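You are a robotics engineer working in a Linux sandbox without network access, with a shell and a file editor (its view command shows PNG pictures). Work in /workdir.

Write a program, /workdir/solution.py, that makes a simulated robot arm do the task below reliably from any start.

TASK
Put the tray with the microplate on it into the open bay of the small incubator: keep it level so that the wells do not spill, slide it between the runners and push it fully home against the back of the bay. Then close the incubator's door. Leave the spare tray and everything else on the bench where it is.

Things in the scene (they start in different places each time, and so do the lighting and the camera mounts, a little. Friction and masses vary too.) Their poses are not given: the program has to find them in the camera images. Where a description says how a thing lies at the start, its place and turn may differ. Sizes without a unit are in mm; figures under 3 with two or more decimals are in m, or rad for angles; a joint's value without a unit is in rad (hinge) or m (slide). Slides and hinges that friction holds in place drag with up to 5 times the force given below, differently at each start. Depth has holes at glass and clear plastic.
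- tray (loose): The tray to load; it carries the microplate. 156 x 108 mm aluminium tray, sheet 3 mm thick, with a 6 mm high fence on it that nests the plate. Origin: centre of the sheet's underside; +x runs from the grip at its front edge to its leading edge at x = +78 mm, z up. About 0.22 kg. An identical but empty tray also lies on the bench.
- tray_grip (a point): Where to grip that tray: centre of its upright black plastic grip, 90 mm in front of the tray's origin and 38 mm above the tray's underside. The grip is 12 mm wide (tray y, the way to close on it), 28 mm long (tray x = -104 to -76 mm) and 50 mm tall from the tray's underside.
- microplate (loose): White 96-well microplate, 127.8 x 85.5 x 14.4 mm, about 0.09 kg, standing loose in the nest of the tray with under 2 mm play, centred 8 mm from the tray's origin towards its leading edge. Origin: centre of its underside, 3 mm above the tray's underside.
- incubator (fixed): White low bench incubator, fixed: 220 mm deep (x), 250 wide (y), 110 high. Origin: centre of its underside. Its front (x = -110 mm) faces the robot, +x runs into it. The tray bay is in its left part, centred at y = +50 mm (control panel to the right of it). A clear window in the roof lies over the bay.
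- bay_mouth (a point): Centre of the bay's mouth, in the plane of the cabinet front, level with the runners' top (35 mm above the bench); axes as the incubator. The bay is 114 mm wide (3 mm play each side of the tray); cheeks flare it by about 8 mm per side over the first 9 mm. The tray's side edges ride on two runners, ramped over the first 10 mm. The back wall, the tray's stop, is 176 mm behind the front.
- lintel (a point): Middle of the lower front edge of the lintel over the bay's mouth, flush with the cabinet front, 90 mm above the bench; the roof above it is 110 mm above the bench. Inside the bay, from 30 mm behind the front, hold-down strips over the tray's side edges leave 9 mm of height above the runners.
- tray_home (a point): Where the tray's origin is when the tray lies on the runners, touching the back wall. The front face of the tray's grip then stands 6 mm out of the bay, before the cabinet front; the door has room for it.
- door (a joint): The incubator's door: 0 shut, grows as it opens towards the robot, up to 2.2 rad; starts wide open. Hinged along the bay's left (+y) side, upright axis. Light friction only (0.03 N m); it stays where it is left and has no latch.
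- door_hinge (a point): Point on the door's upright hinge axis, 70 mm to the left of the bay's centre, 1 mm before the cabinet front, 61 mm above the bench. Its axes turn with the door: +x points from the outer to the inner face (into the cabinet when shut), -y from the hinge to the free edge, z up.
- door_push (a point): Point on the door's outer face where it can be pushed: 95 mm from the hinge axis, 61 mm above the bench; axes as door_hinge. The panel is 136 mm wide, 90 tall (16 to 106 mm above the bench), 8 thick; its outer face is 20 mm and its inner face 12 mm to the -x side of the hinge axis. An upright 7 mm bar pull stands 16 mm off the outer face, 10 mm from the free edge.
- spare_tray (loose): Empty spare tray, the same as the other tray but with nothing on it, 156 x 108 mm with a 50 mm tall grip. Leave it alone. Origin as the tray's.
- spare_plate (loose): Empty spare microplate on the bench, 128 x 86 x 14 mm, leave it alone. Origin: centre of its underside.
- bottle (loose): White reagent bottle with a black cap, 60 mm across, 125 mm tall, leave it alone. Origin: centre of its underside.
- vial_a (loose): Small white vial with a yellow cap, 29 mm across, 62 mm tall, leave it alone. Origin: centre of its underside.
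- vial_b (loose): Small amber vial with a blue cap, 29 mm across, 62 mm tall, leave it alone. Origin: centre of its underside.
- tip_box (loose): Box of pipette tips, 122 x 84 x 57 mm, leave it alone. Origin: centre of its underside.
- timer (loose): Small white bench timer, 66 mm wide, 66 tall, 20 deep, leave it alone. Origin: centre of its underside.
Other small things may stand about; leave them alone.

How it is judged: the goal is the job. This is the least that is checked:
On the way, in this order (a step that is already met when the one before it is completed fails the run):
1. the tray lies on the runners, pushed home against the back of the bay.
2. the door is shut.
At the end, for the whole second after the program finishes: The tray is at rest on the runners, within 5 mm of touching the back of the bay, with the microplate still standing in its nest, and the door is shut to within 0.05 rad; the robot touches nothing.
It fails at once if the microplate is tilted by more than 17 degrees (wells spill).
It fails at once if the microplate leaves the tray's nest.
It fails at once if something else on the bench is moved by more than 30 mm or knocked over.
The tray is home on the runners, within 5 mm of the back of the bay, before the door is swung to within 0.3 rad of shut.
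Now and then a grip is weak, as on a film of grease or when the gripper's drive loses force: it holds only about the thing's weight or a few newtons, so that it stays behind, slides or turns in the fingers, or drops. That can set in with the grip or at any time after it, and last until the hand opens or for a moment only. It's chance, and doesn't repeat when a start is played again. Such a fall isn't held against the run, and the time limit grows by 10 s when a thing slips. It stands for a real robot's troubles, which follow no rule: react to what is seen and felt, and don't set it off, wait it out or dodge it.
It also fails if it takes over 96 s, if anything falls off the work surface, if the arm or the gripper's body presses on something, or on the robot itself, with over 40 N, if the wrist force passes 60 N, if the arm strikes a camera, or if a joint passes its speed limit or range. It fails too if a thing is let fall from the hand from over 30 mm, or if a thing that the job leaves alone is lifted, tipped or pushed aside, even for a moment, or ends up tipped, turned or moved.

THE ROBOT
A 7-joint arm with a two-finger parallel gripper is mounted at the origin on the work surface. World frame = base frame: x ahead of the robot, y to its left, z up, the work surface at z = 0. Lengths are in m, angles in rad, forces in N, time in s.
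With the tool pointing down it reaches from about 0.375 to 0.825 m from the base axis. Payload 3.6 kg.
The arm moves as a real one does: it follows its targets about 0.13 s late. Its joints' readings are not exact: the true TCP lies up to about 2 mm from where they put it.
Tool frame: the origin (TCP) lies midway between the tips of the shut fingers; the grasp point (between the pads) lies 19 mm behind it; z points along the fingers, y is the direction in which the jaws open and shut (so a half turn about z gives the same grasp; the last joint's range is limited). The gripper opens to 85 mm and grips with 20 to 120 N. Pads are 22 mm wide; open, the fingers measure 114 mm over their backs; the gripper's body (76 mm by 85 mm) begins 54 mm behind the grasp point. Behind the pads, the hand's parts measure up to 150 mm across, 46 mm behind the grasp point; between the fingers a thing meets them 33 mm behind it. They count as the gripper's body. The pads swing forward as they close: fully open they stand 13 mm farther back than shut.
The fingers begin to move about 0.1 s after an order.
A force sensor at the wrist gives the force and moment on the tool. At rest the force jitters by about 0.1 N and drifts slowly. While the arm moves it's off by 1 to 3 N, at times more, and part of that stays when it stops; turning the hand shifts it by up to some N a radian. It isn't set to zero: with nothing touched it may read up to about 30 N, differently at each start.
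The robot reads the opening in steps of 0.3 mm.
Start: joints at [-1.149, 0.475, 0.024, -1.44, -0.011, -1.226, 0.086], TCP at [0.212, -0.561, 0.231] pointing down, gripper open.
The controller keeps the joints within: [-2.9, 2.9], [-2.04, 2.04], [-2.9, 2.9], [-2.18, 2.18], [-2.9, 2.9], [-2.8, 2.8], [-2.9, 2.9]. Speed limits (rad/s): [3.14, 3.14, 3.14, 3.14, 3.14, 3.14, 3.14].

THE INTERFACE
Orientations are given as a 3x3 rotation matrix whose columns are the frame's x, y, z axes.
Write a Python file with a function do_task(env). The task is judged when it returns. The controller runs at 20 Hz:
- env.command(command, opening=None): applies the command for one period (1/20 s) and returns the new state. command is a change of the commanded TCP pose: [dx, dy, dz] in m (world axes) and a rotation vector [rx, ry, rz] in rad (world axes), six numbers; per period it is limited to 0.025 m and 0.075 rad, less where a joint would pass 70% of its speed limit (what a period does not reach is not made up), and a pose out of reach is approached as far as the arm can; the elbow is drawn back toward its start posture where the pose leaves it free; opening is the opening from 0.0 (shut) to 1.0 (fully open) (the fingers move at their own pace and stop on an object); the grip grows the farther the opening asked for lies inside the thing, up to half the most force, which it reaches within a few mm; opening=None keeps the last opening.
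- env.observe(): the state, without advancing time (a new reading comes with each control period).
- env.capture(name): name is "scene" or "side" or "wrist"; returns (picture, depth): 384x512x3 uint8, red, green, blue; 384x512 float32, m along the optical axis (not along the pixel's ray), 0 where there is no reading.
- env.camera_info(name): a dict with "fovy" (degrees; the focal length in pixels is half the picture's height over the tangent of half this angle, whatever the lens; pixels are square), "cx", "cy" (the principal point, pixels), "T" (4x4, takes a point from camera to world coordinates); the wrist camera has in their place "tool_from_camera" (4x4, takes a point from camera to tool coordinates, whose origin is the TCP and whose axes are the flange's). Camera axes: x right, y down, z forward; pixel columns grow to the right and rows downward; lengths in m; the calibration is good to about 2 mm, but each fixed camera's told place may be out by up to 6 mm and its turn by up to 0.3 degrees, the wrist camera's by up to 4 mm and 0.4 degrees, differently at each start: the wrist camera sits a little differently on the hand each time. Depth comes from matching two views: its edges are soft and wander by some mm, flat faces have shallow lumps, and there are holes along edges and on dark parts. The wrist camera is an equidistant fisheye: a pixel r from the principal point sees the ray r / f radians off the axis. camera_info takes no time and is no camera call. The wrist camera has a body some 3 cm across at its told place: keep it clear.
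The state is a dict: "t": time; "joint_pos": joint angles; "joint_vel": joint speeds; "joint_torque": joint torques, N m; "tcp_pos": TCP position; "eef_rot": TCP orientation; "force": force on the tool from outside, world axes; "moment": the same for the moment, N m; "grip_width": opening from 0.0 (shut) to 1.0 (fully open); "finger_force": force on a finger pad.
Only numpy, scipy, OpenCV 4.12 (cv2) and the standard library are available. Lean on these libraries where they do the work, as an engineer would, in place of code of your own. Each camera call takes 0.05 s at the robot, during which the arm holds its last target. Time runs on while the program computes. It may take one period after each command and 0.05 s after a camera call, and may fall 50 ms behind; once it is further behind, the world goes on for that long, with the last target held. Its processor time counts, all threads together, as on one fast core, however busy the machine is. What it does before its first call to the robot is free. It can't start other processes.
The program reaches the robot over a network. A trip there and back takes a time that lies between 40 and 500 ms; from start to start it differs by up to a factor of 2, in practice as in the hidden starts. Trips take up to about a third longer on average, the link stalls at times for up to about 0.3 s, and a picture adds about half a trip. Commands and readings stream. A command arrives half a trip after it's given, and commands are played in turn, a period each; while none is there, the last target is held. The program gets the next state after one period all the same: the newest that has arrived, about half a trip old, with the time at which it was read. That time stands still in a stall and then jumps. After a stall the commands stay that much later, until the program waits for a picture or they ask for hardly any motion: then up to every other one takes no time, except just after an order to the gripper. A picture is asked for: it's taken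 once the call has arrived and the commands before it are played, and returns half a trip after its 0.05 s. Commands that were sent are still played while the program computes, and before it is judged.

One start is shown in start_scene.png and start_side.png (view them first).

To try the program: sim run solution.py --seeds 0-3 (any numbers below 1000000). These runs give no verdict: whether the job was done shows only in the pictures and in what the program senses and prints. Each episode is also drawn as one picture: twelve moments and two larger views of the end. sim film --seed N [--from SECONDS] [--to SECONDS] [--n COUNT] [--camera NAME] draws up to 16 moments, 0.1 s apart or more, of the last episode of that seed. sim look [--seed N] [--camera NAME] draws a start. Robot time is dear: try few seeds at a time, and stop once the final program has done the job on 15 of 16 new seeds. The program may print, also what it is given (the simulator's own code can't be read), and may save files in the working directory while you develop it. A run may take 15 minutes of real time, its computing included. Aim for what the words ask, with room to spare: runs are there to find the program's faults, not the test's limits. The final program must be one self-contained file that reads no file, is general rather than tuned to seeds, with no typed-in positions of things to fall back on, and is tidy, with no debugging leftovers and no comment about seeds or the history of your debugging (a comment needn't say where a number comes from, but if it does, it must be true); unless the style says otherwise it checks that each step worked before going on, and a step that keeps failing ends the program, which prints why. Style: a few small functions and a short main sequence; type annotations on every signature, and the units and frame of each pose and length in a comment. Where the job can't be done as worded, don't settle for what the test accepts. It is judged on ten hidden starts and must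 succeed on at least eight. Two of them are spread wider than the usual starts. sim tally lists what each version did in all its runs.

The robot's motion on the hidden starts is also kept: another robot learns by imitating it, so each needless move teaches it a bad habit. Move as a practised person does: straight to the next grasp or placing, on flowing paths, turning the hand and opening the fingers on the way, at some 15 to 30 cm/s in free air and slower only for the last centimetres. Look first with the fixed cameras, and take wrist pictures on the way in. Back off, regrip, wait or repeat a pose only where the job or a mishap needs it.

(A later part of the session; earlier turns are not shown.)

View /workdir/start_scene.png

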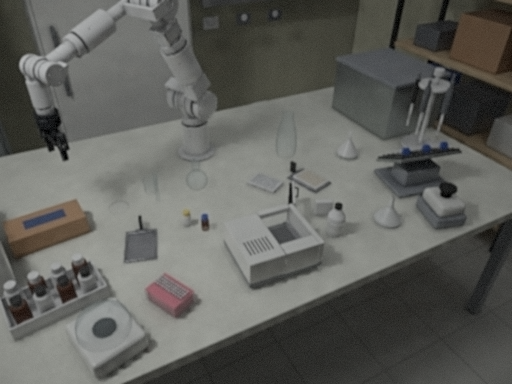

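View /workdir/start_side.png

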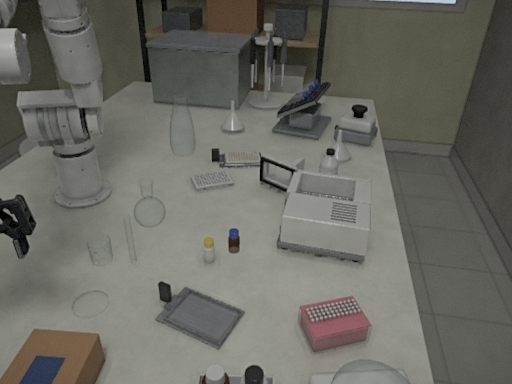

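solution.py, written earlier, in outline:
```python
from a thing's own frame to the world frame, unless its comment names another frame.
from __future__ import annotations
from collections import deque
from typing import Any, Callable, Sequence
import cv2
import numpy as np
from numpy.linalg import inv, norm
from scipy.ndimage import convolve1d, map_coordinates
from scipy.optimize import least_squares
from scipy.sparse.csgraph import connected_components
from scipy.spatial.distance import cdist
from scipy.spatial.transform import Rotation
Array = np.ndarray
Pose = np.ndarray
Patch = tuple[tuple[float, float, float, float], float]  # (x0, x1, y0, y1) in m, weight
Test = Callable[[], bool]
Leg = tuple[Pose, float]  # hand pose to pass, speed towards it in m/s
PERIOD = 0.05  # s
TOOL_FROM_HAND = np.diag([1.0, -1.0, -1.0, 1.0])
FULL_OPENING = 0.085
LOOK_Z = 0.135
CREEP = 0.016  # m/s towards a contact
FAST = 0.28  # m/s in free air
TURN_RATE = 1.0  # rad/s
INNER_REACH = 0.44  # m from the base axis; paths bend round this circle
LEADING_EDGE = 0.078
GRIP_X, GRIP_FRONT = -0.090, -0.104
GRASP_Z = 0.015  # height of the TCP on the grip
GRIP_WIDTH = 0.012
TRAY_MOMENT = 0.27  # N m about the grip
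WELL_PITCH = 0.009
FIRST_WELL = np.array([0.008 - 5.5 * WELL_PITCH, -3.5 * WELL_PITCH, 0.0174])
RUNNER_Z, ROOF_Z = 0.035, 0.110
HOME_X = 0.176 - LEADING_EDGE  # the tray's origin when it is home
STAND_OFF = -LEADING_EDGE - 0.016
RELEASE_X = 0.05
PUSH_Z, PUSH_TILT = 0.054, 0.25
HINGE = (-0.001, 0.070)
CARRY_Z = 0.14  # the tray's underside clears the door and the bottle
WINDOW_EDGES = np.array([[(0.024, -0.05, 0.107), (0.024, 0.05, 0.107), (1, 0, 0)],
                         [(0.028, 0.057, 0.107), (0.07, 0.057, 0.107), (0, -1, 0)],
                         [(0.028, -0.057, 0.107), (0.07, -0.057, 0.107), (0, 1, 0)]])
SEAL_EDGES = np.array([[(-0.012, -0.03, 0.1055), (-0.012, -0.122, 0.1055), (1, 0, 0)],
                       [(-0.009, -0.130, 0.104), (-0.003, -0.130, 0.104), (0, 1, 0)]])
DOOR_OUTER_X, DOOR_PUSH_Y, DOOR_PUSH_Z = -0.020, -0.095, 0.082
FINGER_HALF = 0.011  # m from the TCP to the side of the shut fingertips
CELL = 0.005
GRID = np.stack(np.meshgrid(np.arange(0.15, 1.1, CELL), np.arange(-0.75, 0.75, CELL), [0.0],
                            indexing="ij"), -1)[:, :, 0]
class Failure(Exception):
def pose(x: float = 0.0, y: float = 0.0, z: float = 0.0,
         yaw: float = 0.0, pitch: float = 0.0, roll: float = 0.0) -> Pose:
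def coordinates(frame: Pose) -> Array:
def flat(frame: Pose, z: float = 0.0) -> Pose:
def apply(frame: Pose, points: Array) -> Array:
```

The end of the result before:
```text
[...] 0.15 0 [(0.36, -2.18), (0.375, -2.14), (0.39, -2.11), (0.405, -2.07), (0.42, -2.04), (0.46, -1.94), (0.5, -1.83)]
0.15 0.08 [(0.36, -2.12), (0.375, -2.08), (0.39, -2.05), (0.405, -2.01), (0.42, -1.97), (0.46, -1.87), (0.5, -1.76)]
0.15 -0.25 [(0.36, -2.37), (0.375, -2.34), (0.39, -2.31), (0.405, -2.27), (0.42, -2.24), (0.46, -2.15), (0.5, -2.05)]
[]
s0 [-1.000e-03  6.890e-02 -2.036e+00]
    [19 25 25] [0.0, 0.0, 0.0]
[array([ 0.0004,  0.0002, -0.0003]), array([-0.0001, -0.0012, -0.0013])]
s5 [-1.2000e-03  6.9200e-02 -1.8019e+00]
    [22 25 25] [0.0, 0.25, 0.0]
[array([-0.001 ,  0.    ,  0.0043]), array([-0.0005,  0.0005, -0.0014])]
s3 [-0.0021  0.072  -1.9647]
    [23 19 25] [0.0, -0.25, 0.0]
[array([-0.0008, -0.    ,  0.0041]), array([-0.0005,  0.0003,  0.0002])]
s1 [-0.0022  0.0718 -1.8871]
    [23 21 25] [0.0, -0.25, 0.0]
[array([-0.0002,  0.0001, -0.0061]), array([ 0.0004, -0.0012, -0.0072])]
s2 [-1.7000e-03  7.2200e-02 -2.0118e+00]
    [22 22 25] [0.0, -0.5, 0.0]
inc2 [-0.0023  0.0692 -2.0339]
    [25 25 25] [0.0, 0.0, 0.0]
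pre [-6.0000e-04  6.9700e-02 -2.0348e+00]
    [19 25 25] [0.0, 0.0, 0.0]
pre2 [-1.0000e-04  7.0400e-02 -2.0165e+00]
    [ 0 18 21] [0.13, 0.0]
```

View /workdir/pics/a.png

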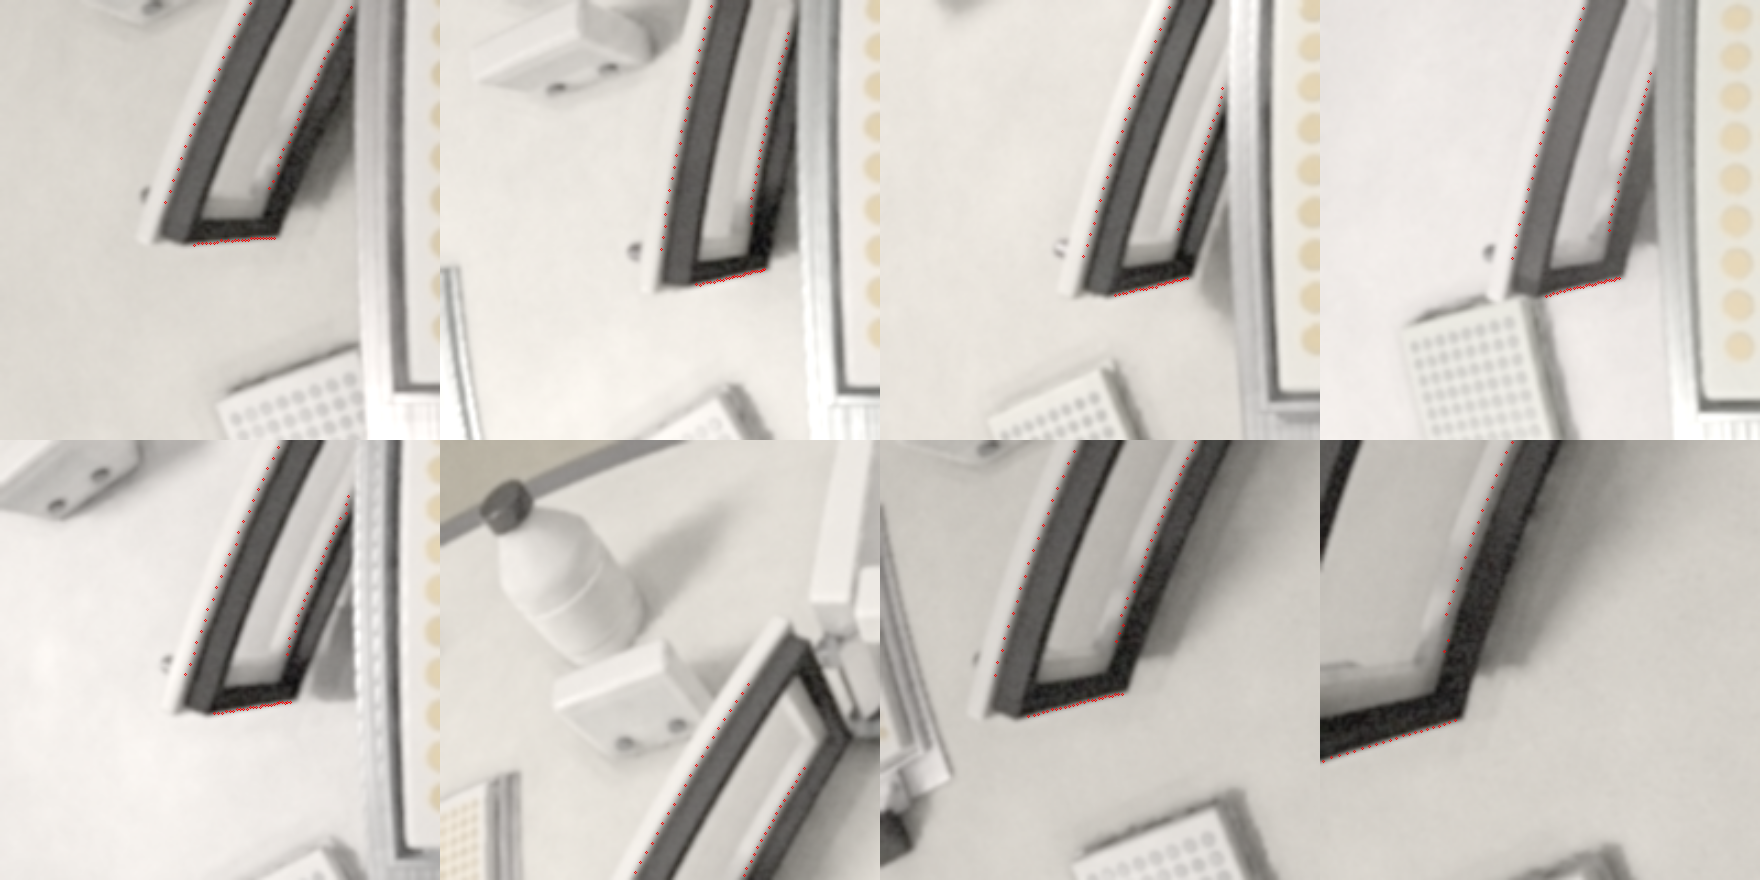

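```bash
cd /workdir; cp solution.py dev/v_old.py; cat > solution.py <<'E'
"""Load the tray with the microplate into the incubator's bay and shut the door.

The tray is gripped from above, carried just over what stands in its way and slid in until
the hand nears the lintel. The shut fingertips then push it home and swing the door to.

Lengths are in m, angles in rad, forces in N. A Pose is a 4x4 matrix that takes points from a
thing's own frame to the world frame, unless a comment names another. The frames are:
  hand   at the TCP; x towards the wrist camera, z up while the fingers point down
  tray   centre of the sheet's underside; x towards the leading edge, z up
  mouth  on the bench under the middle of the bay's mouth; x into the bay, z up
  door   on the bench under the hinge; x towards the inner face, -y towards the free edge
"""
from __future__ import annotations

from collections import deque
from contextlib import suppress
from typing import Any, Callable, Sequence

import cv2
import numpy as np
from numpy.linalg import inv, norm
from scipy.ndimage import convolve1d, map_coordinates
from scipy.optimize import least_squares
from scipy.sparse.csgraph import connected_components
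from scipy.spatial.distance import cdist
from scipy.spatial.transform import Rotation

Array = np.ndarray
Pose = np.ndarray
Box = tuple[float, float, float, float]  # x from, x to, y from, y to, m
Leg = tuple[Pose, float]  # a hand pose to pass, and the speed towards it in m/s
Test = Callable[[], bool]

ATTEMPTS = 4
PERIOD = 0.05  # s
FAST, CREEP = 0.28, 0.016  # m/s in free air, and towards a hard stop
TURN_RATE = 1.0  # rad/s
INNER_REACH = 0.425  # m from the base axis; nearer than this the upright hand runs out of elbow

# Hand frame, m.
TOOL_FROM_HAND = np.diag([1.0, -1.0, -1.0, 1.0])
FULL_OPENING = 0.085
FINGER_HALF = 0.011  # from the TCP to the side of the shut fingertips
PADS = np.array([0.0, 0.0, 0.019])  # the grasp point

# Tray frame, m.
LEADING_EDGE, GRIP_FRONT, GRIP_WIDTH = 0.078, -0.104, 0.012
OUTLINE: Box = (GRIP_FRONT, LEADING_EDGE, -0.054, 0.054)
GRASP = np.array([-0.090, 0.0, 0.034])  # where the pads take the grip
WELL_PITCH = 0.009
FIRST_WELL = np.array([0.008 - 5.5 * WELL_PITCH, -3.5 * WELL_PITCH, 0.0174])
TRAY_MOMENT = 0.27  # N m that the loaded tray's weight exerts about the grip

# Mouth frame, m. An edge is given by its two ends and the direction to its dark or clear side.
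RUNNER_Z, ROOF_Z, WINDOW_Z = 0.035, 0.110, 0.107
CABINET: Box = (0.0, 0.220, -0.175, 0.075)
OPEN_DOOR: Box = (-0.137, 0.0, 0.070, 0.165)  # holds the door at any wide angle
WINDOW: Box = (0.024, 0.174, -0.057, 0.057)
WINDOW_EDGES = np.array([[(0.024, -0.05, WINDOW_Z), (0.024, 0.05, WINDOW_Z), (1, 0, 0)],
                         [(0.030, 0.057, WINDOW_Z), (0.17, 0.057, WINDOW_Z), (0, -1, 0)],
                         [(0.030, -0.057, WINDOW_Z), (0.17, -0.057, WINDOW_Z), (0, 1, 0)],
                         [(0.174, -0.05, WINDOW_Z), (0.174, 0.05, WINDOW_Z), (-1, 0, 0)]])
HINGE = (-0.001, 0.070)
# x of the tray's origin: lined up before the bay, let go on the runners, and home.
STAND_OFF_X, RELEASE_X, HOME_X = -0.020 - LEADING_EDGE, 0.050, 0.176 - LEADING_EDGE
STAND_OFF_Z = RUNNER_Z + 0.006  # of the tray's underside
PUSH_Z, PUSH_TILT = 0.054, 0.22  # the TCP's height, and the tilt (rad) that clears the lintel

# Door frame, m: edges of the black seal on the inner face, and the TCP's place when pushing.
SEAL_TOP = np.array([(-0.012, -0.03, 0.1055), (-0.012, -0.122, 0.1055), (1, 0, 0)])
SEAL_SILL = np.array([(-0.012, -0.04, 0.031), (-0.012, -0.112, 0.031), (1, 0, 0)])
SEAL_END = np.array([(-0.002, -0.131, 0.026), (-0.002, -0.131, 0.065), (0, 1, 0)])
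DOOR_PUSH = (-0.020 - FINGER_HALF, -0.095, 0.082)
OVER_DOOR_Z = 0.128

# World frame, m: the points of the bench on which the cameras' pictures are laid out.
CELL = 0.005
GRID = np.stack(np.meshgrid(np.arange(0.15, 1.1, CELL), np.arange(-0.75, 0.75, CELL), [0.0],
                            indexing="ij"), -1)[:, :, 0]
UP = np.array([0.0, 0.0, 1.0])


class Failure(Exception):
    """A step did not work."""


# ---------------------------------------------------------------------------- geometry

def pose(x: float = 0.0, y: float = 0.0, z: float = 0.0,
         yaw: float = 0.0, pitch: float = 0.0, roll: float = 0.0) -> Pose:
    """A shift in m and a turn in rad."""
    matrix = np.eye(4)
    matrix[:3, :3] = Rotation.from_euler("ZYX", [yaw, pitch, roll]).as_matrix()
    matrix[:3, 3] = x, y, z
    return matrix


def coordinates(frame: Pose) -> Array:
    """The six arguments of pose() that give this frame."""
    return np.r_[frame[:3, 3], Rotation.from_matrix(frame[:3, :3]).as_euler("ZYX")]


def flat(frame: Pose, z: float = 0.0) -> Pose:
    """The frame made level and put z m above the bench."""
    x, y, _, yaw, _, _ = coordinates(frame)
    return pose(x, y, z, yaw)


def apply(frame: Pose, points: Array) -> Array:
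    """Points given in a frame, expressed in its parent frame."""
    return points @ frame[:3, :3].T + frame[:3, 3]


def inside(frame: Pose, box: Box, margin: float = 0.0, points: Array = GRID) -> Array:
    """Which points lie over a box of the frame, grown by a margin in m."""
    x, y, _ = np.moveaxis(apply(inv(frame), points), -1, 0)
    return np.maximum.reduce([box[0] - x, x - box[1], box[2] - y, y - box[3]]) < margin


def door_frame(mouth: Pose, angle: float) -> Pose:
    """The door's pose when it stands open by an angle."""
    return mouth @ pose(*HINGE, yaw=-angle)


# ---------------------------------------------------------------------------- seeing

class View:
    """A picture with its depth. The camera's tilt and height are corrected on the bench."""

    def __init__(self, rgb: Array, depth: Array, info: dict[str, Any], camera: Pose) -> None:
        self.rgb = cv2.GaussianBlur(rgb.astype(np.float32), (0, 0), 0.8)
        self.depth = np.where(depth > 0, depth, np.nan)  # m along the optical axis
        self.fisheye = "tool_from_camera" in info
        self.focal = depth.shape[0] / 2 / np.tan(np.radians(info["fovy"]) / 2)  # pixels
        self.centre = np.array([info["cx"], info["cy"]])  # pixels
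        self.camera = camera.copy()
        local = self.rays(np.dstack(np.indices(depth.shape)[::-1])) * self.depth[..., None]
        self._level(local[::4, ::4].reshape(-1, 3))
        self.cloud = apply(self.camera, local)  # world frame, m; NaN at holes
        self.heights = self.cloud[..., 2]

    def _level(self, local: Array) -> None:
        """Put the bench, found among these camera-frame points, at z = 0."""
        points = apply(self.camera, local)
        bench = (abs(points[:, 2]) < 0.015) & (norm(points[:, :2], axis=1) < 0.9)
        if bench.sum() < 500:
            return
        design, z = np.c_[points[bench, :2], np.ones(bench.sum())], points[bench, 2]
        inliers = np.ones(len(z), bool)
        for _ in range(5):
            plane = np.linalg.lstsq(design[inliers], z[inliers], rcond=None)[0]
            misfit = abs(design @ plane - z)
            inliers = misfit < 2.5 * np.median(misfit)
        self.camera[:3, :3] = pose(pitch=plane[0], roll=-plane[1])[:3, :3] @ self.camera[:3, :3]
        self.camera[2, 3] -= apply(self.camera, local[bench][inliers])[:, 2].mean()

    def rays(self, pixels: Array) -> Array:
        """Camera-frame directions, with z = 1, of pixels (column, row)."""
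        xy = (pixels - self.centre) / self.focal
        if self.fisheye:
            angle = norm(xy, axis=-1, keepdims=True) + 1e-9
            xy = xy * np.tan(angle) / angle
        return np.concatenate([xy, np.ones_like(xy[..., :1])], -1)

    def project(self, points: Array) -> Array:
        """Pixels (column, row) of world points."""
        local = apply(inv(self.camera), points)
        radius = norm(local[..., :2], axis=-1, keepdims=True) + 1e-9
        off_axis = np.arctan2(radius, local[..., 2:]) if self.fisheye else radius / local[..., 2:]
        return local[..., :2] / radius * off_axis * self.focal + self.centre

    def sample(self, image: Array, points: Array) -> Array:
        """A one-channel image's values at a 2-D array of world points; NaN outside it."""
        return cv2.remap(image.astype(np.float32), self.project(points).astype(np.float32), None,
                         cv2.INTER_LINEAR, borderValue=np.nan)

    def darkness(self) -> Array:
        """0 for as light as the bench, 1 for black."""
        grey = self.rgb.mean(2)
        return np.clip(1 - grey / np.percentile(grey, 70), 0, 1)

    def yellowness(self) -> Array:
        """About 0 on grey things, 0.1 to 0.3 on filled wells."""
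        return (self.rgb[..., :2].mean(2) - self.rgb[..., 2]) / np.maximum(self.rgb.mean(2), 60)

    def clearness(self) -> Array:
        """1 in the wide holes that glass leaves in the depth, else 0."""
        holes = cv2.morphologyEx(np.isnan(self.depth).astype(np.float32), cv2.MORPH_OPEN,
                                 np.ones((5, 5), np.uint8))
        return cv2.GaussianBlur(holes, (0, 0), 1)


def match(layers: Sequence[tuple[Array, dict[Box, float]]], yaws: Array) -> tuple[Pose, float]:
    """The pose on GRID at which each layer best fits its weighted boxes, and its score."""
    steps = np.arange(-50, 51) * CELL
    offsets = np.stack(np.meshgrid(steps, steps, [0.0], indexing="ij"), -1)[:, :, 0]
    best, best_score = np.eye(4), -np.inf
    for yaw in yaws:
        score = np.ones(GRID.shape[:2], np.float32)
        for layer, weights in layers:
            masks = {box: inside(pose(yaw=yaw), box, points=offsets) for box in weights}
            kernel = sum(weights[box] * mask / mask.sum() for box, mask in masks.items())
            score *= cv2.filter2D(layer.astype(np.float32), -1, kernel,
                                  borderType=cv2.BORDER_CONSTANT).clip(0)
        cell = np.unravel_index(score.argmax(), score.shape)
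        if score[cell] > best_score:
            best, best_score = pose(*GRID[cell], yaw), float(score[cell])
    return best, best_score


def fit_edges(view: View, marked: Array, frame: Pose, edges: Array) -> Pose:
    """Shift and turn a frame on the bench until its edges lie where `marked` steps up."""
    points = np.linspace(edges[:, 0], edges[:, 1], 40, axis=1)  # in the frame, m
    pixels_per_m = view.focal / (view.camera[2, 3] - points[..., 2].mean())
    for reach in np.array([0.011, 0.011, 0.004, 0.002]) * pixels_per_m + 3:
        pixels = view.project(apply(frame, points))
        normals = np.gradient(pixels, axis=1)[..., ::-1] * [1, -1]
        inward = view.project(apply(frame, points + 0.001 * edges[:, None, 2])) - pixels
        normals *= (np.sign((inward * normals).sum(-1)) / norm(normals, axis=-1))[..., None]
        offsets = np.arange(-reach, reach, 0.25)
        lines = pixels[..., None, :] + offsets[:, None] * normals[..., None, :]
        profiles = map_coordinates(marked, [lines[..., 1], lines[..., 0]], order=1, cval=np.nan)
        rise = np.nan_to_num(profiles[..., 8:] - profiles[..., :-8])
        seen = rise.max(-1) > 0.15
        found = pixels + offsets[rise.argmax(-1) + 4, None] * normals

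        def misfit(change: Array) -> Array:  # pixels
            moved = frame @ pose(change[0], change[1], yaw=change[2])
            return (seen * ((view.project(apply(moved, points)) - found) * normals).sum(-1)).ravel()

        x, y, yaw = least_squares(misfit, np.zeros(3), loss="cauchy", f_scale=reach / 4,
                                  x_scale=[0.001, 0.001, 0.01]).x
        frame = frame @ pose(x, y, yaw=yaw)
    if seen.sum(1).min() < 6:
        raise Failure("an edge of the incubator is not in sight")
    return frame


def find_mouth(views: Sequence[View]) -> Pose:
    """The mouth's pose from the fixed cameras: find the roof, then fit its window's edges."""
    roof = np.any([abs(view.sample(view.heights, GRID + ROOF_Z * UP) - ROOF_Z) < 0.012
                   for view in views], 0)
    glass = np.mean([view.sample(view.clearness(), GRID + WINDOW_Z * UP) for view in views], 0)
    rough, score = match([(roof, {CABINET: 1.4}),
                          (np.nan_to_num(glass), {WINDOW: 2.0, (0.009, 0.189, -0.072, 0.072): -1.5})],
                         np.radians(np.arange(-60, 61, 5)))
    if score < 0.3:
        raise Failure("the incubator is not in sight")
    fits = []
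    for view in views:
        with suppress(Failure):
            fits.append(coordinates(fit_edges(view, view.clearness(), rough, WINDOW_EDGES)))
    if not fits:
        raise Failure("the incubator's window is not in sight")
    return pose(*np.mean(fits, 0))


def find_tray(views: Sequence[View]) -> Pose:
    """The loaded tray's rough pose on the bench: a raised yellowish plate and a black grip."""
    plates, grips = [], []
    for view in views:
        top, tint, dark = GRID + FIRST_WELL[2] * UP, view.yellowness(), view.darkness()
        raised = 1 - abs(view.sample(view.heights, top) - FIRST_WELL[2]) / 0.014
        yellow = 0.4 + view.sample(tint - np.median(tint[abs(view.heights) < 0.005]), top) / 0.1
        plates.append(raised.clip(0, 1) * yellow.clip(0, 1))
        grips.append(np.mean([view.sample(dark, GRID + z * UP) for z in (0.02, 0.03, 0.04)], 0))
    plate = np.nan_to_num(plates).max(0) * (norm(GRID, axis=2) < 0.9)
    grip = np.nan_to_num(grips).mean(0)
    tray, score = match(  # tray frame, m: each part, and the part with its surroundings
        [(plate, {(-0.056, 0.072, -0.043, 0.043): 1.7, (-0.076, 0.092, -0.063, 0.063): -1.0}),
         (grip, {(-0.104, -0.076, -0.008, 0.008): 1.0, (-0.125, -0.06, -0.04, 0.04): -0.5})],
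        np.radians(np.arange(-120, 121, 8)))
    if score < 0.04:
        raise Failure("the tray with the microplate is not in sight")
    return tray


def find_wells(view: View) -> tuple[Array, Array, Array]:
    """The filled wells' pixels, their world points, and the vectors between neighbours."""
    spots = cv2.morphologyEx(view.yellowness(), cv2.MORPH_TOPHAT, np.ones((21, 21), np.uint8))
    spots[view.darkness() > 0.75] = 0
    mask = (spots > 0.55 * np.percentile(spots, 99.3)).astype(np.uint8)
    _, _, stats, pixels = cv2.connectedComponentsWithStats(mask, connectivity=4)
    columns, rows = pixels.round().astype(int).T
    depth = cv2.medianBlur(np.nan_to_num(view.depth), 5)[rows, columns]
    across = np.sqrt(stats[:, cv2.CC_STAT_AREA] * 4 / np.pi) * depth / view.focal  # m
    sized = (across > 0.004) & (across < 0.009) & (stats[:, cv2.CC_STAT_TOP] > 0)
    pixels, points = pixels[sized], apply(view.camera, (view.rays(pixels) * depth[:, None])[sized])
    neighbours = abs(cdist(points, points) - WELL_PITCH) < 0.002
    _, groups = connected_components(neighbours)
    wells = (groups == np.bincount(groups, minlength=1).argmax()) & (neighbours.sum(1) >= 2)
    if wells.sum() < 16:
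        raise Failure("the microplate is not in the wrist camera's sight")
    first, second = np.nonzero(neighbours & wells)
    return pixels[wells], points[wells], points[second] - points[first]


def locate_tray(view: View, rough: Pose) -> Pose:
    """The tray's pose from its grid of wells; `rough` only tells which way it points."""
    pixels, points, links = find_wells(view)
    normal = np.linalg.svd(points - points.mean(0))[2][2]
    normal *= np.sign(normal @ (view.camera[:3, 3] - points[0]))
    axes = Rotation.align_vectors([normal, rough[:3, 0]], [UP, (1, 0, 0)], [np.inf, 1])[0]
    axes *= Rotation.from_euler("z", np.angle(np.sum((axes.inv().apply(links) @ [1, 1j, 0]) ** 4)) / 4)
    grid = axes.inv().apply(points)[:, :2] / WELL_PITCH
    index = np.round(grid - np.angle(np.exp(2j * np.pi * grid).sum(0)) / (2 * np.pi))
    index -= index.min(0)
    if index[:, 1].max() != 7 or index[:, 0].max() > 11:
        raise Failure("the microplate is partly out of the wrist camera's sight")
    wells = FIRST_WELL + np.c_[index, np.zeros(len(index))] * WELL_PITCH  # tray frame, m

    def misfit(guess: Array) -> Array:  # a third of a pixel counts as much as 1 mm of depth
        placed = apply(pose(*guess), wells)
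        return np.r_[(view.project(placed) - pixels).ravel() * 3, (placed - points) @ normal * 1000]

    start = np.r_[(points - axes.apply(wells)).mean(0), axes.as_euler("ZYX")]
    return pose(*least_squares(misfit, start, loss="soft_l1", x_scale=[1, 1, 1, 10, 10, 10]).x)


def door_angle(view: View, mouth: Pose, edge: Array, least: float) -> float:
    """The door's angle, from `least` up, at which an edge of its seal stands out most."""
    angles = np.arange(least, 2.3, 0.01)
    across = np.linspace(-0.007, 0.007, 8)  # m from the edge, towards the seal
    strip = np.linspace(edge[0], edge[1], 20)[:, None] + across[:, None] * edge[2]
    points = np.array([apply(door_frame(mouth, angle), strip.reshape(-1, 3)) for angle in angles])
    dark = view.sample(view.darkness(), points).reshape(len(angles), -1, len(across))
    return float(angles[np.nan_to_num(dark @ np.sign(across)).sum(1).argmax()])


def locate_open_door(view: View, mouth: Pose) -> tuple[Pose, float]:
    """The mouth's pose, shifted to where the open door shows its hinge, and the door's angle."""
    angle = door_angle(view, mouth, SEAL_SILL, least=1.45)
    with suppress(Failure):
        door = fit_edges(view, view.darkness(), door_frame(mouth, angle), np.array([SEAL_SILL, SEAL_END]))
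        x, y, _, yaw, _, _ = coordinates(inv(mouth @ pose(*HINGE)) @ door)
        if np.hypot(x, y) < 0.015:
            return mouth @ pose(x, y), -yaw
    return mouth, angle


def locate_on_runners(view: View, mouth: Pose) -> float:
    """x of the tray's origin (mouth frame, m), from the top of its grip before the bay."""
    x, y, z = apply(inv(mouth), view.cloud.reshape(-1, 3)).T
    top = (abs(z - RUNNER_Z - 0.05) < 0.005) & (abs(y) < 0.005) & (-0.1 < x) & (x < -0.005)
    if top.sum() < 100:
        raise Failure("the tray does not lie on the runners")
    return float(np.percentile(x[top], 2)) - GRIP_FRONT


def mount_error(view: View, hand: Pose) -> Array:
    """By how much (hand frame, m) the wrist camera misplaces the fully open pads' front faces."""
    x, y, z = apply(inv(hand), view.cloud.reshape(-1, 3)).T
    pads = ((abs(abs(y) - FULL_OPENING / 2 - 0.004) < 0.009) & (abs(z - 0.024) < 0.008)
            & (abs(x - FINGER_HALF) < 0.008))
    front = np.percentile(x[pads], 75)
    faces = pads & (x > front - 0.0015)
    middle = (np.median(y[faces & (y > 0)]) + np.median(y[faces & (y < 0)])) / 2
    return np.array([front - FINGER_HALF, middle, 0.0])


def occupied(views: Sequence[View], z: float) -> Array:
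    """The GRID points, z m above the bench, past which no camera sees."""
    clear = np.any([view.sample(view.heights, GRID + z * UP) < z - 0.004 for view in views], 0)
    return cv2.medianBlur((~clear).astype(np.uint8), 3).astype(bool)


def carry_height(views: Sequence[View], tray: Pose, mouth: Pose) -> float:
    """The lowest height (m) at which the tray's underside clears all on its way to the bay."""
    goal = mouth @ pose(STAND_OFF_X)
    swept = np.any([inside(pose(*station), OUTLINE, 0.008)
                    for station in np.linspace(coordinates(tray), coordinates(goal), 12)], 0)
    incubator = swept & (inside(mouth, CABINET) | inside(mouth, OPEN_DOOR))
    between = swept & ~inside(tray, OUTLINE, 0.025) & ~inside(goal, OUTLINE, 0.025)
    for height in (OVER_DOOR_Z,) if incubator.any() else (STAND_OFF_Z, 0.085, OVER_DOOR_Z):
        if not (between & occupied(views, height - 0.01)).any():
            return height
    return 0.15


# ---------------------------------------------------------------------------- moving

def smooth_path(start: Pose, legs: Sequence[Leg]) -> list[Pose]:
    """One hand pose per period, from rest to rest, with rounded corners."""
    knots, times = [coordinates(start)], [0.0]
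    for goal, speed in legs:
        knots.append(coordinates(goal))
        change = knots[-1] - knots[-2]
        times.append(times[-1] + max(norm(change[:3]) / speed, norm(change[3:]) / TURN_RATE, 1e-3))
    ticks = np.arange(-4, times[-1] / PERIOD + 5) * PERIOD
    path = np.stack([np.interp(ticks, times, column) for column in np.transpose(knots)], 1)
    keep_out = min(INNER_REACH + 0.02, *(norm(knot[:2]) for knot in knots))  # m from the base axis
    path[:, :2] *= np.maximum(1, keep_out / norm(path[:, :2], axis=1, keepdims=True))
    window = np.hanning(11)[1:-1]
    return [pose(*row) for row in convolve1d(path, window / window.sum(), axis=0, mode="nearest")[1:]]


class Arm:
    """Streams hand poses to the robot and keeps its last second of readings."""

    def __init__(self, env: Any) -> None:
        self.env = env
        self.states = deque([env.observe()] * 20, maxlen=20)
        self.target = flat(self.hand(), self.hand()[2, 3])  # the commanded hand pose
        self.camera_shift = np.zeros(3)  # correction to the wrist camera's place, hand frame, m
        self.camera_shift = -mount_error(self.capture("wrist"), self.hand())

    def hand(self) -> Pose:
        """The hand's pose as last read."""
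        tool = np.eye(4)
        tool[:3, :3], tool[:3, 3] = self.states[-1]["eef_rot"], self.states[-1]["tcp_pos"]
        return tool @ TOOL_FROM_HAND

    def felt(self, name: str, count: int = 3) -> Array:
        """The median of a reading over the last `count` periods."""
        return np.median([state[name] for state in self.states][-count:], axis=0)

    def resisted(self, direction: Array, limit: float) -> bool:
        """Whether over `limit` N of new force opposes a motion in a world direction."""
        return (self.felt("force", 20) - self.felt("force")) @ direction > limit

    def holds_grip(self) -> bool:
        """Whether the fingers stand as far apart as the tray's grip is wide."""
        return abs(self.felt("grip_width", 1) * FULL_OPENING - GRIP_WIDTH) < 0.004

    def step(self, target: Pose, opening: float | None = None) -> None:
        """Command a hand pose, and perhaps an opening (0 to 1), for one period."""
        turn = Rotation.from_matrix(target[:3, :3] @ self.target[:3, :3].T).as_rotvec()
        self.states.append(self.env.command(np.r_[target[:3, 3] - self.target[:3, 3], turn], opening))
        self.target = target

    def hold(self, seconds: float, opening: float | None = None, stop: Test = lambda: False) -> None:
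        """Stay in place for a time, or until stop()."""
        for _ in range(round(seconds / PERIOD)):
            self.step(self.target, opening)
            if stop():
                return

    def move(self, *legs: Leg, opening: float | None = None, stop: Test = lambda: False) -> bool:
        """Pass through hand poses; True if stop() ended the move early."""
        for target in smooth_path(self.target, legs):
            creeping = norm(target[:3, 3] - self.target[:3, 3]) < 2 * CREEP * PERIOD
            self.step(target, opening)
            while creeping and self.states[-1]["t"] == self.states[-2]["t"]:
                self.step(self.target)  # the link is stalled, so a contact would go unfelt
            if stop():
                return True
        return False

    def ease_off(self) -> None:
        """Take back the part of the target that a contact keeps the hand from reaching."""
        self.step(pose(*(self.hand() - self.target)[:3, 3]) @ self.target)

    def capture(self, name: str) -> View:
        """A camera's picture, placed in the world."""
        rgb, depth = self.env.capture(name)
        self.states.append(self.env.observe())
        info = self.env.camera_info(name)
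        if name != "wrist":
            return View(rgb, depth, info, info["T"])
        tool = self.hand() @ pose(*self.camera_shift) @ TOOL_FROM_HAND
        return View(rgb, depth, info, tool @ info["tool_from_camera"])

    def look(self) -> View:
        """A wrist picture, taken once the arm has caught up with its target."""
        self.hold(0.15)
        view = self.capture("wrist")
        error = coordinates(inv(self.target) @ self.hand())
        if norm(error[:3]) > 0.01 or norm(error[3:]) > 0.025:  # the controller cut a move short
            self.target = self.hand()
        return view


class LoadWatch:
    """Tells a slip by the loss of the moment that the tray's weight puts on the wrist."""

    def __init__(self, arm: Arm) -> None:
        """To be made with the open fingers at the grip."""
        self.arm = arm
        self.lifted_z = arm.target[2, 3] + 0.006  # the TCP's height once the tray is off the bench
        self.unloaded = arm.felt("moment")  # N m, world axes

    def slipped(self) -> bool:
        """To be asked once per period."""
        hand = self.arm.hand()
        if hand[2, 3] < self.lifted_z:
            return False
        change = self.arm.felt("moment", 5) - self.unloaded - TRAY_MOMENT * hand[:3, 1]
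        self.unloaded = self.unloaded + 0.05 * change  # follows the sensor's drift
        return change @ hand[:3, 1] < -0.55 * TRAY_MOMENT or not self.arm.holds_grip()


# ---------------------------------------------------------------------------- the job

def grasp_pose(tray: Pose, mouth: Pose) -> Pose:
    """The hand's pose on the grip, leaning forward where it has to come close to the base."""
    nearest = min(norm(apply(frame, GRASP)[:2]) for frame in (tray, mouth @ pose(STAND_OFF_X)))
    lean = np.clip((INNER_REACH - nearest) / 0.33, 0.0, 0.15)  # the wrist is 0.33 m behind the TCP
    return pose(*apply(tray, GRASP), coordinates(tray)[3], lean) @ pose(*-PADS)


def approach(arm: Arm, views: Sequence[View], mouth: Pose) -> Pose:
    """Find the loaded tray and bring the open hand above its grip; returns its rough pose."""
    tray = find_tray(views)
    arm.move((pose(z=0.12) @ grasp_pose(tray, mouth), FAST), opening=0.45)
    return tray


def grasp(arm: Arm, hand: Pose) -> LoadWatch:
    """Go down to a hand pose on the grip and close the fingers."""
    above = [(pose(z=z) @ hand, 0.2) for z in (0.055, 0.012) if hand[2, 3] + z < arm.target[2, 3]]
    arm.move(*above, (hand, 0.08))
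    watch = LoadWatch(arm)
    arm.hold(1.0, opening=0.0, stop=lambda: arm.felt("finger_force", 1) > 30)
    if not arm.holds_grip():
        raise Failure("the fingers missed the tray's grip")
    return watch


def carry(arm: Arm, tray: Pose, mouth: Pose, height: float, watch: LoadWatch) -> None:
    """Lift the tray to a height (m), carry it level and lower it in front of the bay."""
    grip = inv(flat(tray)) @ arm.target  # the hand in the tray frame
    goal = mouth @ pose(STAND_OFF_X)
    stations = [(flat(tray, 0.018), 0.07), (flat(tray, height), 0.22),
                (flat(goal, height), FAST), (flat(goal, STAND_OFF_Z), 0.22)]
    if arm.move(*[(station @ grip, speed) for station, speed in stations], stop=watch.slipped):
        raise Failure("the tray slipped in the fingers")


def insert(arm: Arm, mouth: Pose, watch: LoadWatch) -> tuple[Pose, float]:
    """Line the tray up and slide it onto the runners; returns the mouth's pose and door's angle."""
    view = arm.look()
    tray = locate_tray(view, arm.hand())
    if tray[2, 2] < np.cos(0.035):
        raise Failure("the tray has turned in the fingers")
    grip = inv(tray) @ arm.hand()  # the hand in the tray frame
    mouth, angle = locate_open_door(view, mouth)

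    def hand_at(x: float, lift: float) -> Pose:  # the tray's x, mouth frame; m above the runners
        return mouth @ pose(x, 0, RUNNER_Z + lift) @ grip

    def trouble() -> bool:
        entered = (inv(mouth) @ arm.hand() @ inv(grip))[0, 3] + LEADING_EDGE > 0.008
        return arm.resisted(mouth[:3, 0], 9) or (not entered and watch.slipped())

    if arm.move((hand_at(-0.010 - LEADING_EDGE, 0.0035), 0.05), (hand_at(0.035 - LEADING_EDGE, 0.002), 0.05),
                (hand_at(RELEASE_X, 0.0), 0.11), stop=trouble):
        arm.ease_off()
        arm.move((hand_at(STAND_OFF_X, 0.003), 0.08))
        raise Failure("the tray slipped or caught on its way into the bay")
    return mouth, angle


def lay_down(arm: Arm, spot: Pose, height: float) -> None:
    """Lay a tray that may hang askew flat at a pose on the bench, and let go of it.

    Its leading edge meets the bench first, which turns it level in the fingers. If that edge
    is in the air, it passes at `height` m on the way there.
    """
    view = arm.look()
    pads, edge_z = GRASP, 0.0  # the grasp point in the tray frame; the leading edge's height, m
    with suppress(Failure):
        tray = locate_tray(view, arm.hand())
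        pads = apply(inv(tray) @ arm.hand(), PADS)
        edge_z = apply(tray, np.array([LEADING_EDGE, 0, 0]))[2]
    rest = spot @ pose(*pads + 0.003 * UP, pitch=coordinates(arm.target)[4]) @ pose(*-PADS)
    far = norm((rest - arm.target)[:2, 3]) > 0.045
    raised = pose(z=max(0.0, height - edge_z) if far and edge_z > 0.008 else 0.0) @ arm.target
    drop = raised[2, 3] - rest[2, 3]
    arm.move((raised, 0.15), (pose(z=drop) @ rest, 0.15),
             (pose(z=drop - np.clip(edge_z - 0.01, 0.0, max(drop, 0.0))) @ rest, 0.15))
    if arm.move((rest, 0.04), stop=lambda: arm.resisted(-UP, 20)):
        arm.ease_off()
    arm.hold(0.3, opening=0.45)


def resting_spot(views: Sequence[View], hand: Pose, origin: Pose, mouth: Pose) -> Pose:
    """Where to lay the tray down: at its origin or clear of things before the bay, if nearer."""
    things = occupied(views, 0.012) & ~inside(origin, OUTLINE, 0.01)
    before_bay = min((mouth @ pose(STAND_OFF_X, y) for y in (0.0, -0.015, -0.03)),
                     key=lambda spot: (things & inside(spot, OUTLINE, 0.005)).sum())
    return min(flat(origin), before_bay, key=lambda spot: norm((apply(spot, GRASP) - hand[:3, 3])[:2]))


def load_tray(arm: Arm, views: Sequence[View], mouth: Pose) -> tuple[Pose, float]:
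    """Bring the tray onto the runners; returns the mouth's pose and the door's angle."""
    tray, height = approach(arm, views, mouth), OVER_DOOR_Z
    for _ in range(ATTEMPTS):
        try:
            tray = locate_tray(arm.look(), tray)
            height = carry_height(views, tray, mouth)
            watch = grasp(arm, grasp_pose(tray, mouth))
            carry(arm, tray, mouth, height, watch)
            return insert(arm, mouth, watch)
        except Failure as failure:
            print(f"Mishap: {failure}.")
        if arm.holds_grip():
            tray = resting_spot(views, arm.hand(), tray, mouth)
            lay_down(arm, tray, height)
        else:
            arm.move((flat(arm.target, 0.2), 0.2), opening=0.45)
            tray = approach(arm, [arm.capture(name) for name in ("scene", "side", "wrist")], mouth)
    raise Failure("the tray could not be brought into the bay")


def push_home(arm: Arm, mouth: Pose) -> Pose:
    """Let go and push the grip with the shut fingertips; returns the mouth's pose as last seen."""
    view = arm.look()
    with suppress(Failure):
        mouth = fit_edges(view, view.clearness(), mouth, WINDOW_EDGES[:3])

    def hand_at(x: float) -> Pose:  # touching the grip of a tray at this x, mouth frame
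        return mouth @ pose(x + GRIP_FRONT - FINGER_HALF, 0, PUSH_Z, pitch=-PUSH_TILT)

    arm.move((hand_at(locate_on_runners(view, mouth) - 0.010), 0.15), opening=0.3)
    legs = [(hand_at(HOME_X - 0.005), 0.08), (hand_at(HOME_X + 0.008), CREEP)]
    for limit in (5, 10, 15):  # N
        stopped = arm.move(*legs, opening=0.0, stop=lambda: arm.resisted(mouth[:3, 0], limit))
        gap = (hand_at(HOME_X) - arm.hand())[:3, 3] @ mouth[:3, 0]  # m
        arm.ease_off()
        if stopped and gap < 0.003:
            return mouth
        legs = legs[-1:]
    raise Failure("the tray was not felt to reach the back of the bay")


def close_door(arm: Arm, mouth: Pose, angle: float) -> None:
    """Reach over the door, swing it to with the shut fingertips and see that it is shut."""
    def hand_at(opened: float, gap: float = 0.0, z: float = DOOR_PUSH[2]) -> Pose:
        """`gap` m off the outer face of the door, open by an angle, and z m above the bench."""
        return door_frame(mouth, opened) @ pose(DOOR_PUSH[0] - gap, DOOR_PUSH[1], z, yaw=opened)

    way_out = [(mouth @ pose(-0.036, 0, 0.068, pitch=-PUSH_TILT), 0.15),
               (mouth @ pose(-0.052, 0.03, OVER_DOOR_Z, pitch=-PUSH_TILT / 2), FAST)]
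    for _ in range(ATTEMPTS):
        swing = [(hand_at(opened), 0.2) for opened in np.linspace(max(angle, 0.08), 0.08, 12)]
        arm.move(*way_out, (hand_at(angle, 0.018, OVER_DOOR_Z), FAST), (hand_at(angle, 0.018), 0.2),
                 *swing, (hand_at(-0.07), CREEP), stop=lambda: arm.resisted(mouth[:3, 0], 5))
        arm.ease_off()
        arm.move((flat(arm.target, OVER_DOOR_Z) @ pose(-0.025), 0.15))
        angle, way_out = door_angle(arm.look(), mouth, SEAL_TOP, least=-0.1), []
        if angle < 0.035:
            return
    raise Failure("the door does not shut")


def do_task(env: Any) -> None:
    """Put the loaded tray into the incubator, push it home and shut the door."""
    arm = Arm(env)
    views = [arm.capture("scene"), arm.capture("side")]
    try:
        mouth, angle = load_tray(arm, views, find_mouth(views))
        mouth = push_home(arm, mouth)
        close_door(arm, mouth, angle)
    except Failure as failure:
        print(f"Stopped: {failure}.")
    else:
        print("The tray is home and the door is shut.")
E
cat > dev/common.py <<'E'
import sys,pickle; sys.path[:0]=['/workdir/dev','/workdir']
import solution
from solution import *
def fmt(T):
    c=coordinates(T); return '%.1f %.1f %.1f | %.2f %.2f %.2f'%(*c[:3]*1000,*np.degrees(c[3:]))
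def H(p):
    s=p[3]; T=np.eye(4);T[:3,:3]=s['eef_rot'];T[:3,3]=s['tcp_pos']; return T@TOOL_FROM_HAND
def V(p,sh=np.zeros(3)):
    if p[0]!='wrist': return View(*p[1],p[2],p[2]['T'])
    return View(*p[1],p[2],H(p)@pose(*sh)@TOOL_FROM_HAND@p[2]['tool_from_camera'])
E
cat > dev/t3.py <<'E'
from common import *
import time
run={0:0,5:1,3:3,1:4,2:5}; ims=[]
om=solution.match
def m(*a):
    r=om(*a); print('%.2f'%r[1],end=' '); return r
solution.match=m
for s in range(12):
    g=pickle.load(open(f'data/g{s}.pkl','rb')); t=time.time()
    vs=[View(*g[n],g[n][2]['T']) for n in('scene','side')]; M=find_mouth(vs); T=find_tray(vs); t1=time.time(); h=carry_height(vs,T,M)
    print(s,fmt(M),'/',fmt(T),h,fmt(inv(M)@resting_spot(vs,M@pose(-.19),T,M))[:12],'lean %.2f'%coordinates(grasp_pose(T,M))[4],'fov %.1f'%g['wrist'][2]['fovy'],'%.2f %.2f'%(t1-t,time.time()-t1))
    if s in run:
        P=pickle.load(open(f'data/r{run[s]}.pkl','rb'))['pics']; p0=('wrist',g['wrist'][:2],g['wrist'][2],g['state']); sh=-mount_error(V(p0),H(p0))
        W=[p for p in P if p[0]=='wrist' and p[4]>0]; k=2 if s==0 else 1; v=V(W[k+1],sh); Tr=fit_edges(v,v.clearness(),M,WINDOW_EDGES[:3])
        M2,a=locate_open_door(V(W[k],sh),M)
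        print('     fixed err',fmt(inv(Tr)@M),' door err',fmt(inv(Tr)@M2),a,'on runners',locate_on_runners(v,Tr))
        if s: print('     final angle',door_angle(V(W[-1],sh),Tr,SEAL_TOP,-.1))
    im=np.zeros(GRID.shape,'u1'); im[occupied(vs,.012)]=70; im[occupied(vs,.031)]=130; im[occupied(vs,.075)]=190; im[occupied(vs,.118)]=255
    for F,b in((T,OUTLINE),(M@pose(STAND_OFF_X),OUTLINE),(M,CABINET),(M,OPEN_DOOR)): im[inside(F,b,.003)&~inside(F,b,-.003)]=(0,0,255)
    ims.append(cv2.resize(im[150:10:-1,260:40:-1],None,fx=2.5,fy=2.5,interpolation=0))
cv2.imwrite('pics/a.png',np.vstack([np.hstack(ims[i*3:i*3+3]) for i in range(4)]))
E
OMP_NUM_THREADS=1 python dev/t3.py
```

View /workdir/pics/a.png

```text
0.76 0.19 0 635.6 -1.4 0.0 | -11.45 0.00 0.00 / 610.0 325.0 0.0 | 0.00 0.00 0.00 0.15 -98.0 -30.0  lean 0.00 fov 64.4 1.48 0.12
     fixed err -0.4 -0.6 0.0 | -1.02 0.00 0.00  door err -0.1 -0.3 0.0 | -1.02 0.00 0.00 1.9980661723989517 on runners 0.04499213153302149
0.77 0.26 1 614.8 22.5 0.0 | 10.24 0.00 0.00 / 585.0 255.0 0.0 | 0.00 0.00 0.00 0.15 -98.0 0.0 0. lean 0.00 fov 64.4 1.34 0.09
     fixed err 3.5 -2.9 0.0 | -0.52 0.00 0.00  door err -0.9 2.9 0.0 | -0.52 0.00 0.00 1.8599306541996556 on runners 0.04768417777839723
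     final angle 0.00999999999999994
0.77 0.25 2 616.1 -0.8 0.0 | -9.44 0.00 0.00 / 505.0 310.0 0.0 | -40.00 0.00 0.00 0.15 -98.0 -30.0  lean 0.00 fov 64.4 1.31 0.10
     fixed err 2.0 2.1 0.0 | -0.38 0.00 0.00  door err 0.1 2.6 0.0 | -0.38 0.00 0.00 1.9873738547246917 on runners 0.04907909167345832
     final angle -5.551115123125783e-17
0.77 0.31 3 596.8 -26.5 0.0 | 1.70 0.00 0.00 / 525.0 260.0 0.0 | -16.00 0.00 0.00 0.15 -98.0 -30.0  lean 0.05 fov 64.4 1.48 0.11
     fixed err 3.6 2.7 0.0 | -0.51 0.00 0.00  door err -0.7 2.9 0.0 | -0.51 0.00 0.00 1.9418217303949437 on runners 0.04559493364313698
     final angle -5.551115123125783e-17
0.77 0.22 4 651.2 16.3 0.0 | -9.54 0.00 0.00 / 590.0 260.0 0.0 | -8.00 0.00 0.00 0.15 -98.0 -30.0  lean 0.00 fov 64.4 1.31 0.10
0.80 0.33 5 639.2 38.7 0.0 | -5.24 0.00 0.00 / 495.0 -375.0 0.0 | -24.00 0.00 0.00 0.128 -98.0 -30.0  lean 0.00 fov 64.4 1.33 0.15
     fixed err 0.7 -1.0 0.0 | -0.46 0.00 0.00  door err -0.3 -0.1 0.0 | -0.46 0.00 0.00 1.783454469069687 on runners 0.0488310556693695
     final angle -5.551115123125783e-17
0.80 0.30 6 624.7 -10.6 0.0 | -3.12 0.00 0.00 / 480.0 -305.0 0.0 | -8.00 0.00 0.00 0.128 -98.0 -30.0  lean 0.00 fov 64.4 1.32 0.15
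0.79 0.21 7 631.1 52.4 0.0 | -6.42 0.00 0.00 / 430.0 370.0 0.0 | 8.00 0.00 0.00 0.15 -98.0 -30.0  lean 0.00 fov 64.4 1.44 0.11
0.78 0.29 8 607.3 31.0 0.0 | 6.27 0.00 0.00 / 520.0 -440.0 0.0 | -16.00 0.00 0.00 0.128 -98.0 0.0 0. lean 0.01 fov 64.4 1.23 0.15
0.77 0.28 9 631.5 -32.6 0.0 | 6.06 0.00 0.00 / 480.0 -430.0 0.0 | 8.00 0.00 0.00 0.128 -98.0 -30.0  lean 0.00 fov 64.4 1.39 0.15
0.78 0.14 10 652.2 -13.4 0.0 | -8.13 0.00 0.00 / 500.0 410.0 0.0 | 8.00 0.00 0.00 0.15 -98.0 -30.0  lean 0.00 fov 64.4 1.38 0.10
0.77 0.28 11 608.3 18.1 0.0 | -10.39 0.00 0.00 / 545.0 -395.0 0.0 | -32.00 0.00 0.00 0.15 -98.0 -30.0  lean 0.00 fov 64.4 1.38 0.12
```

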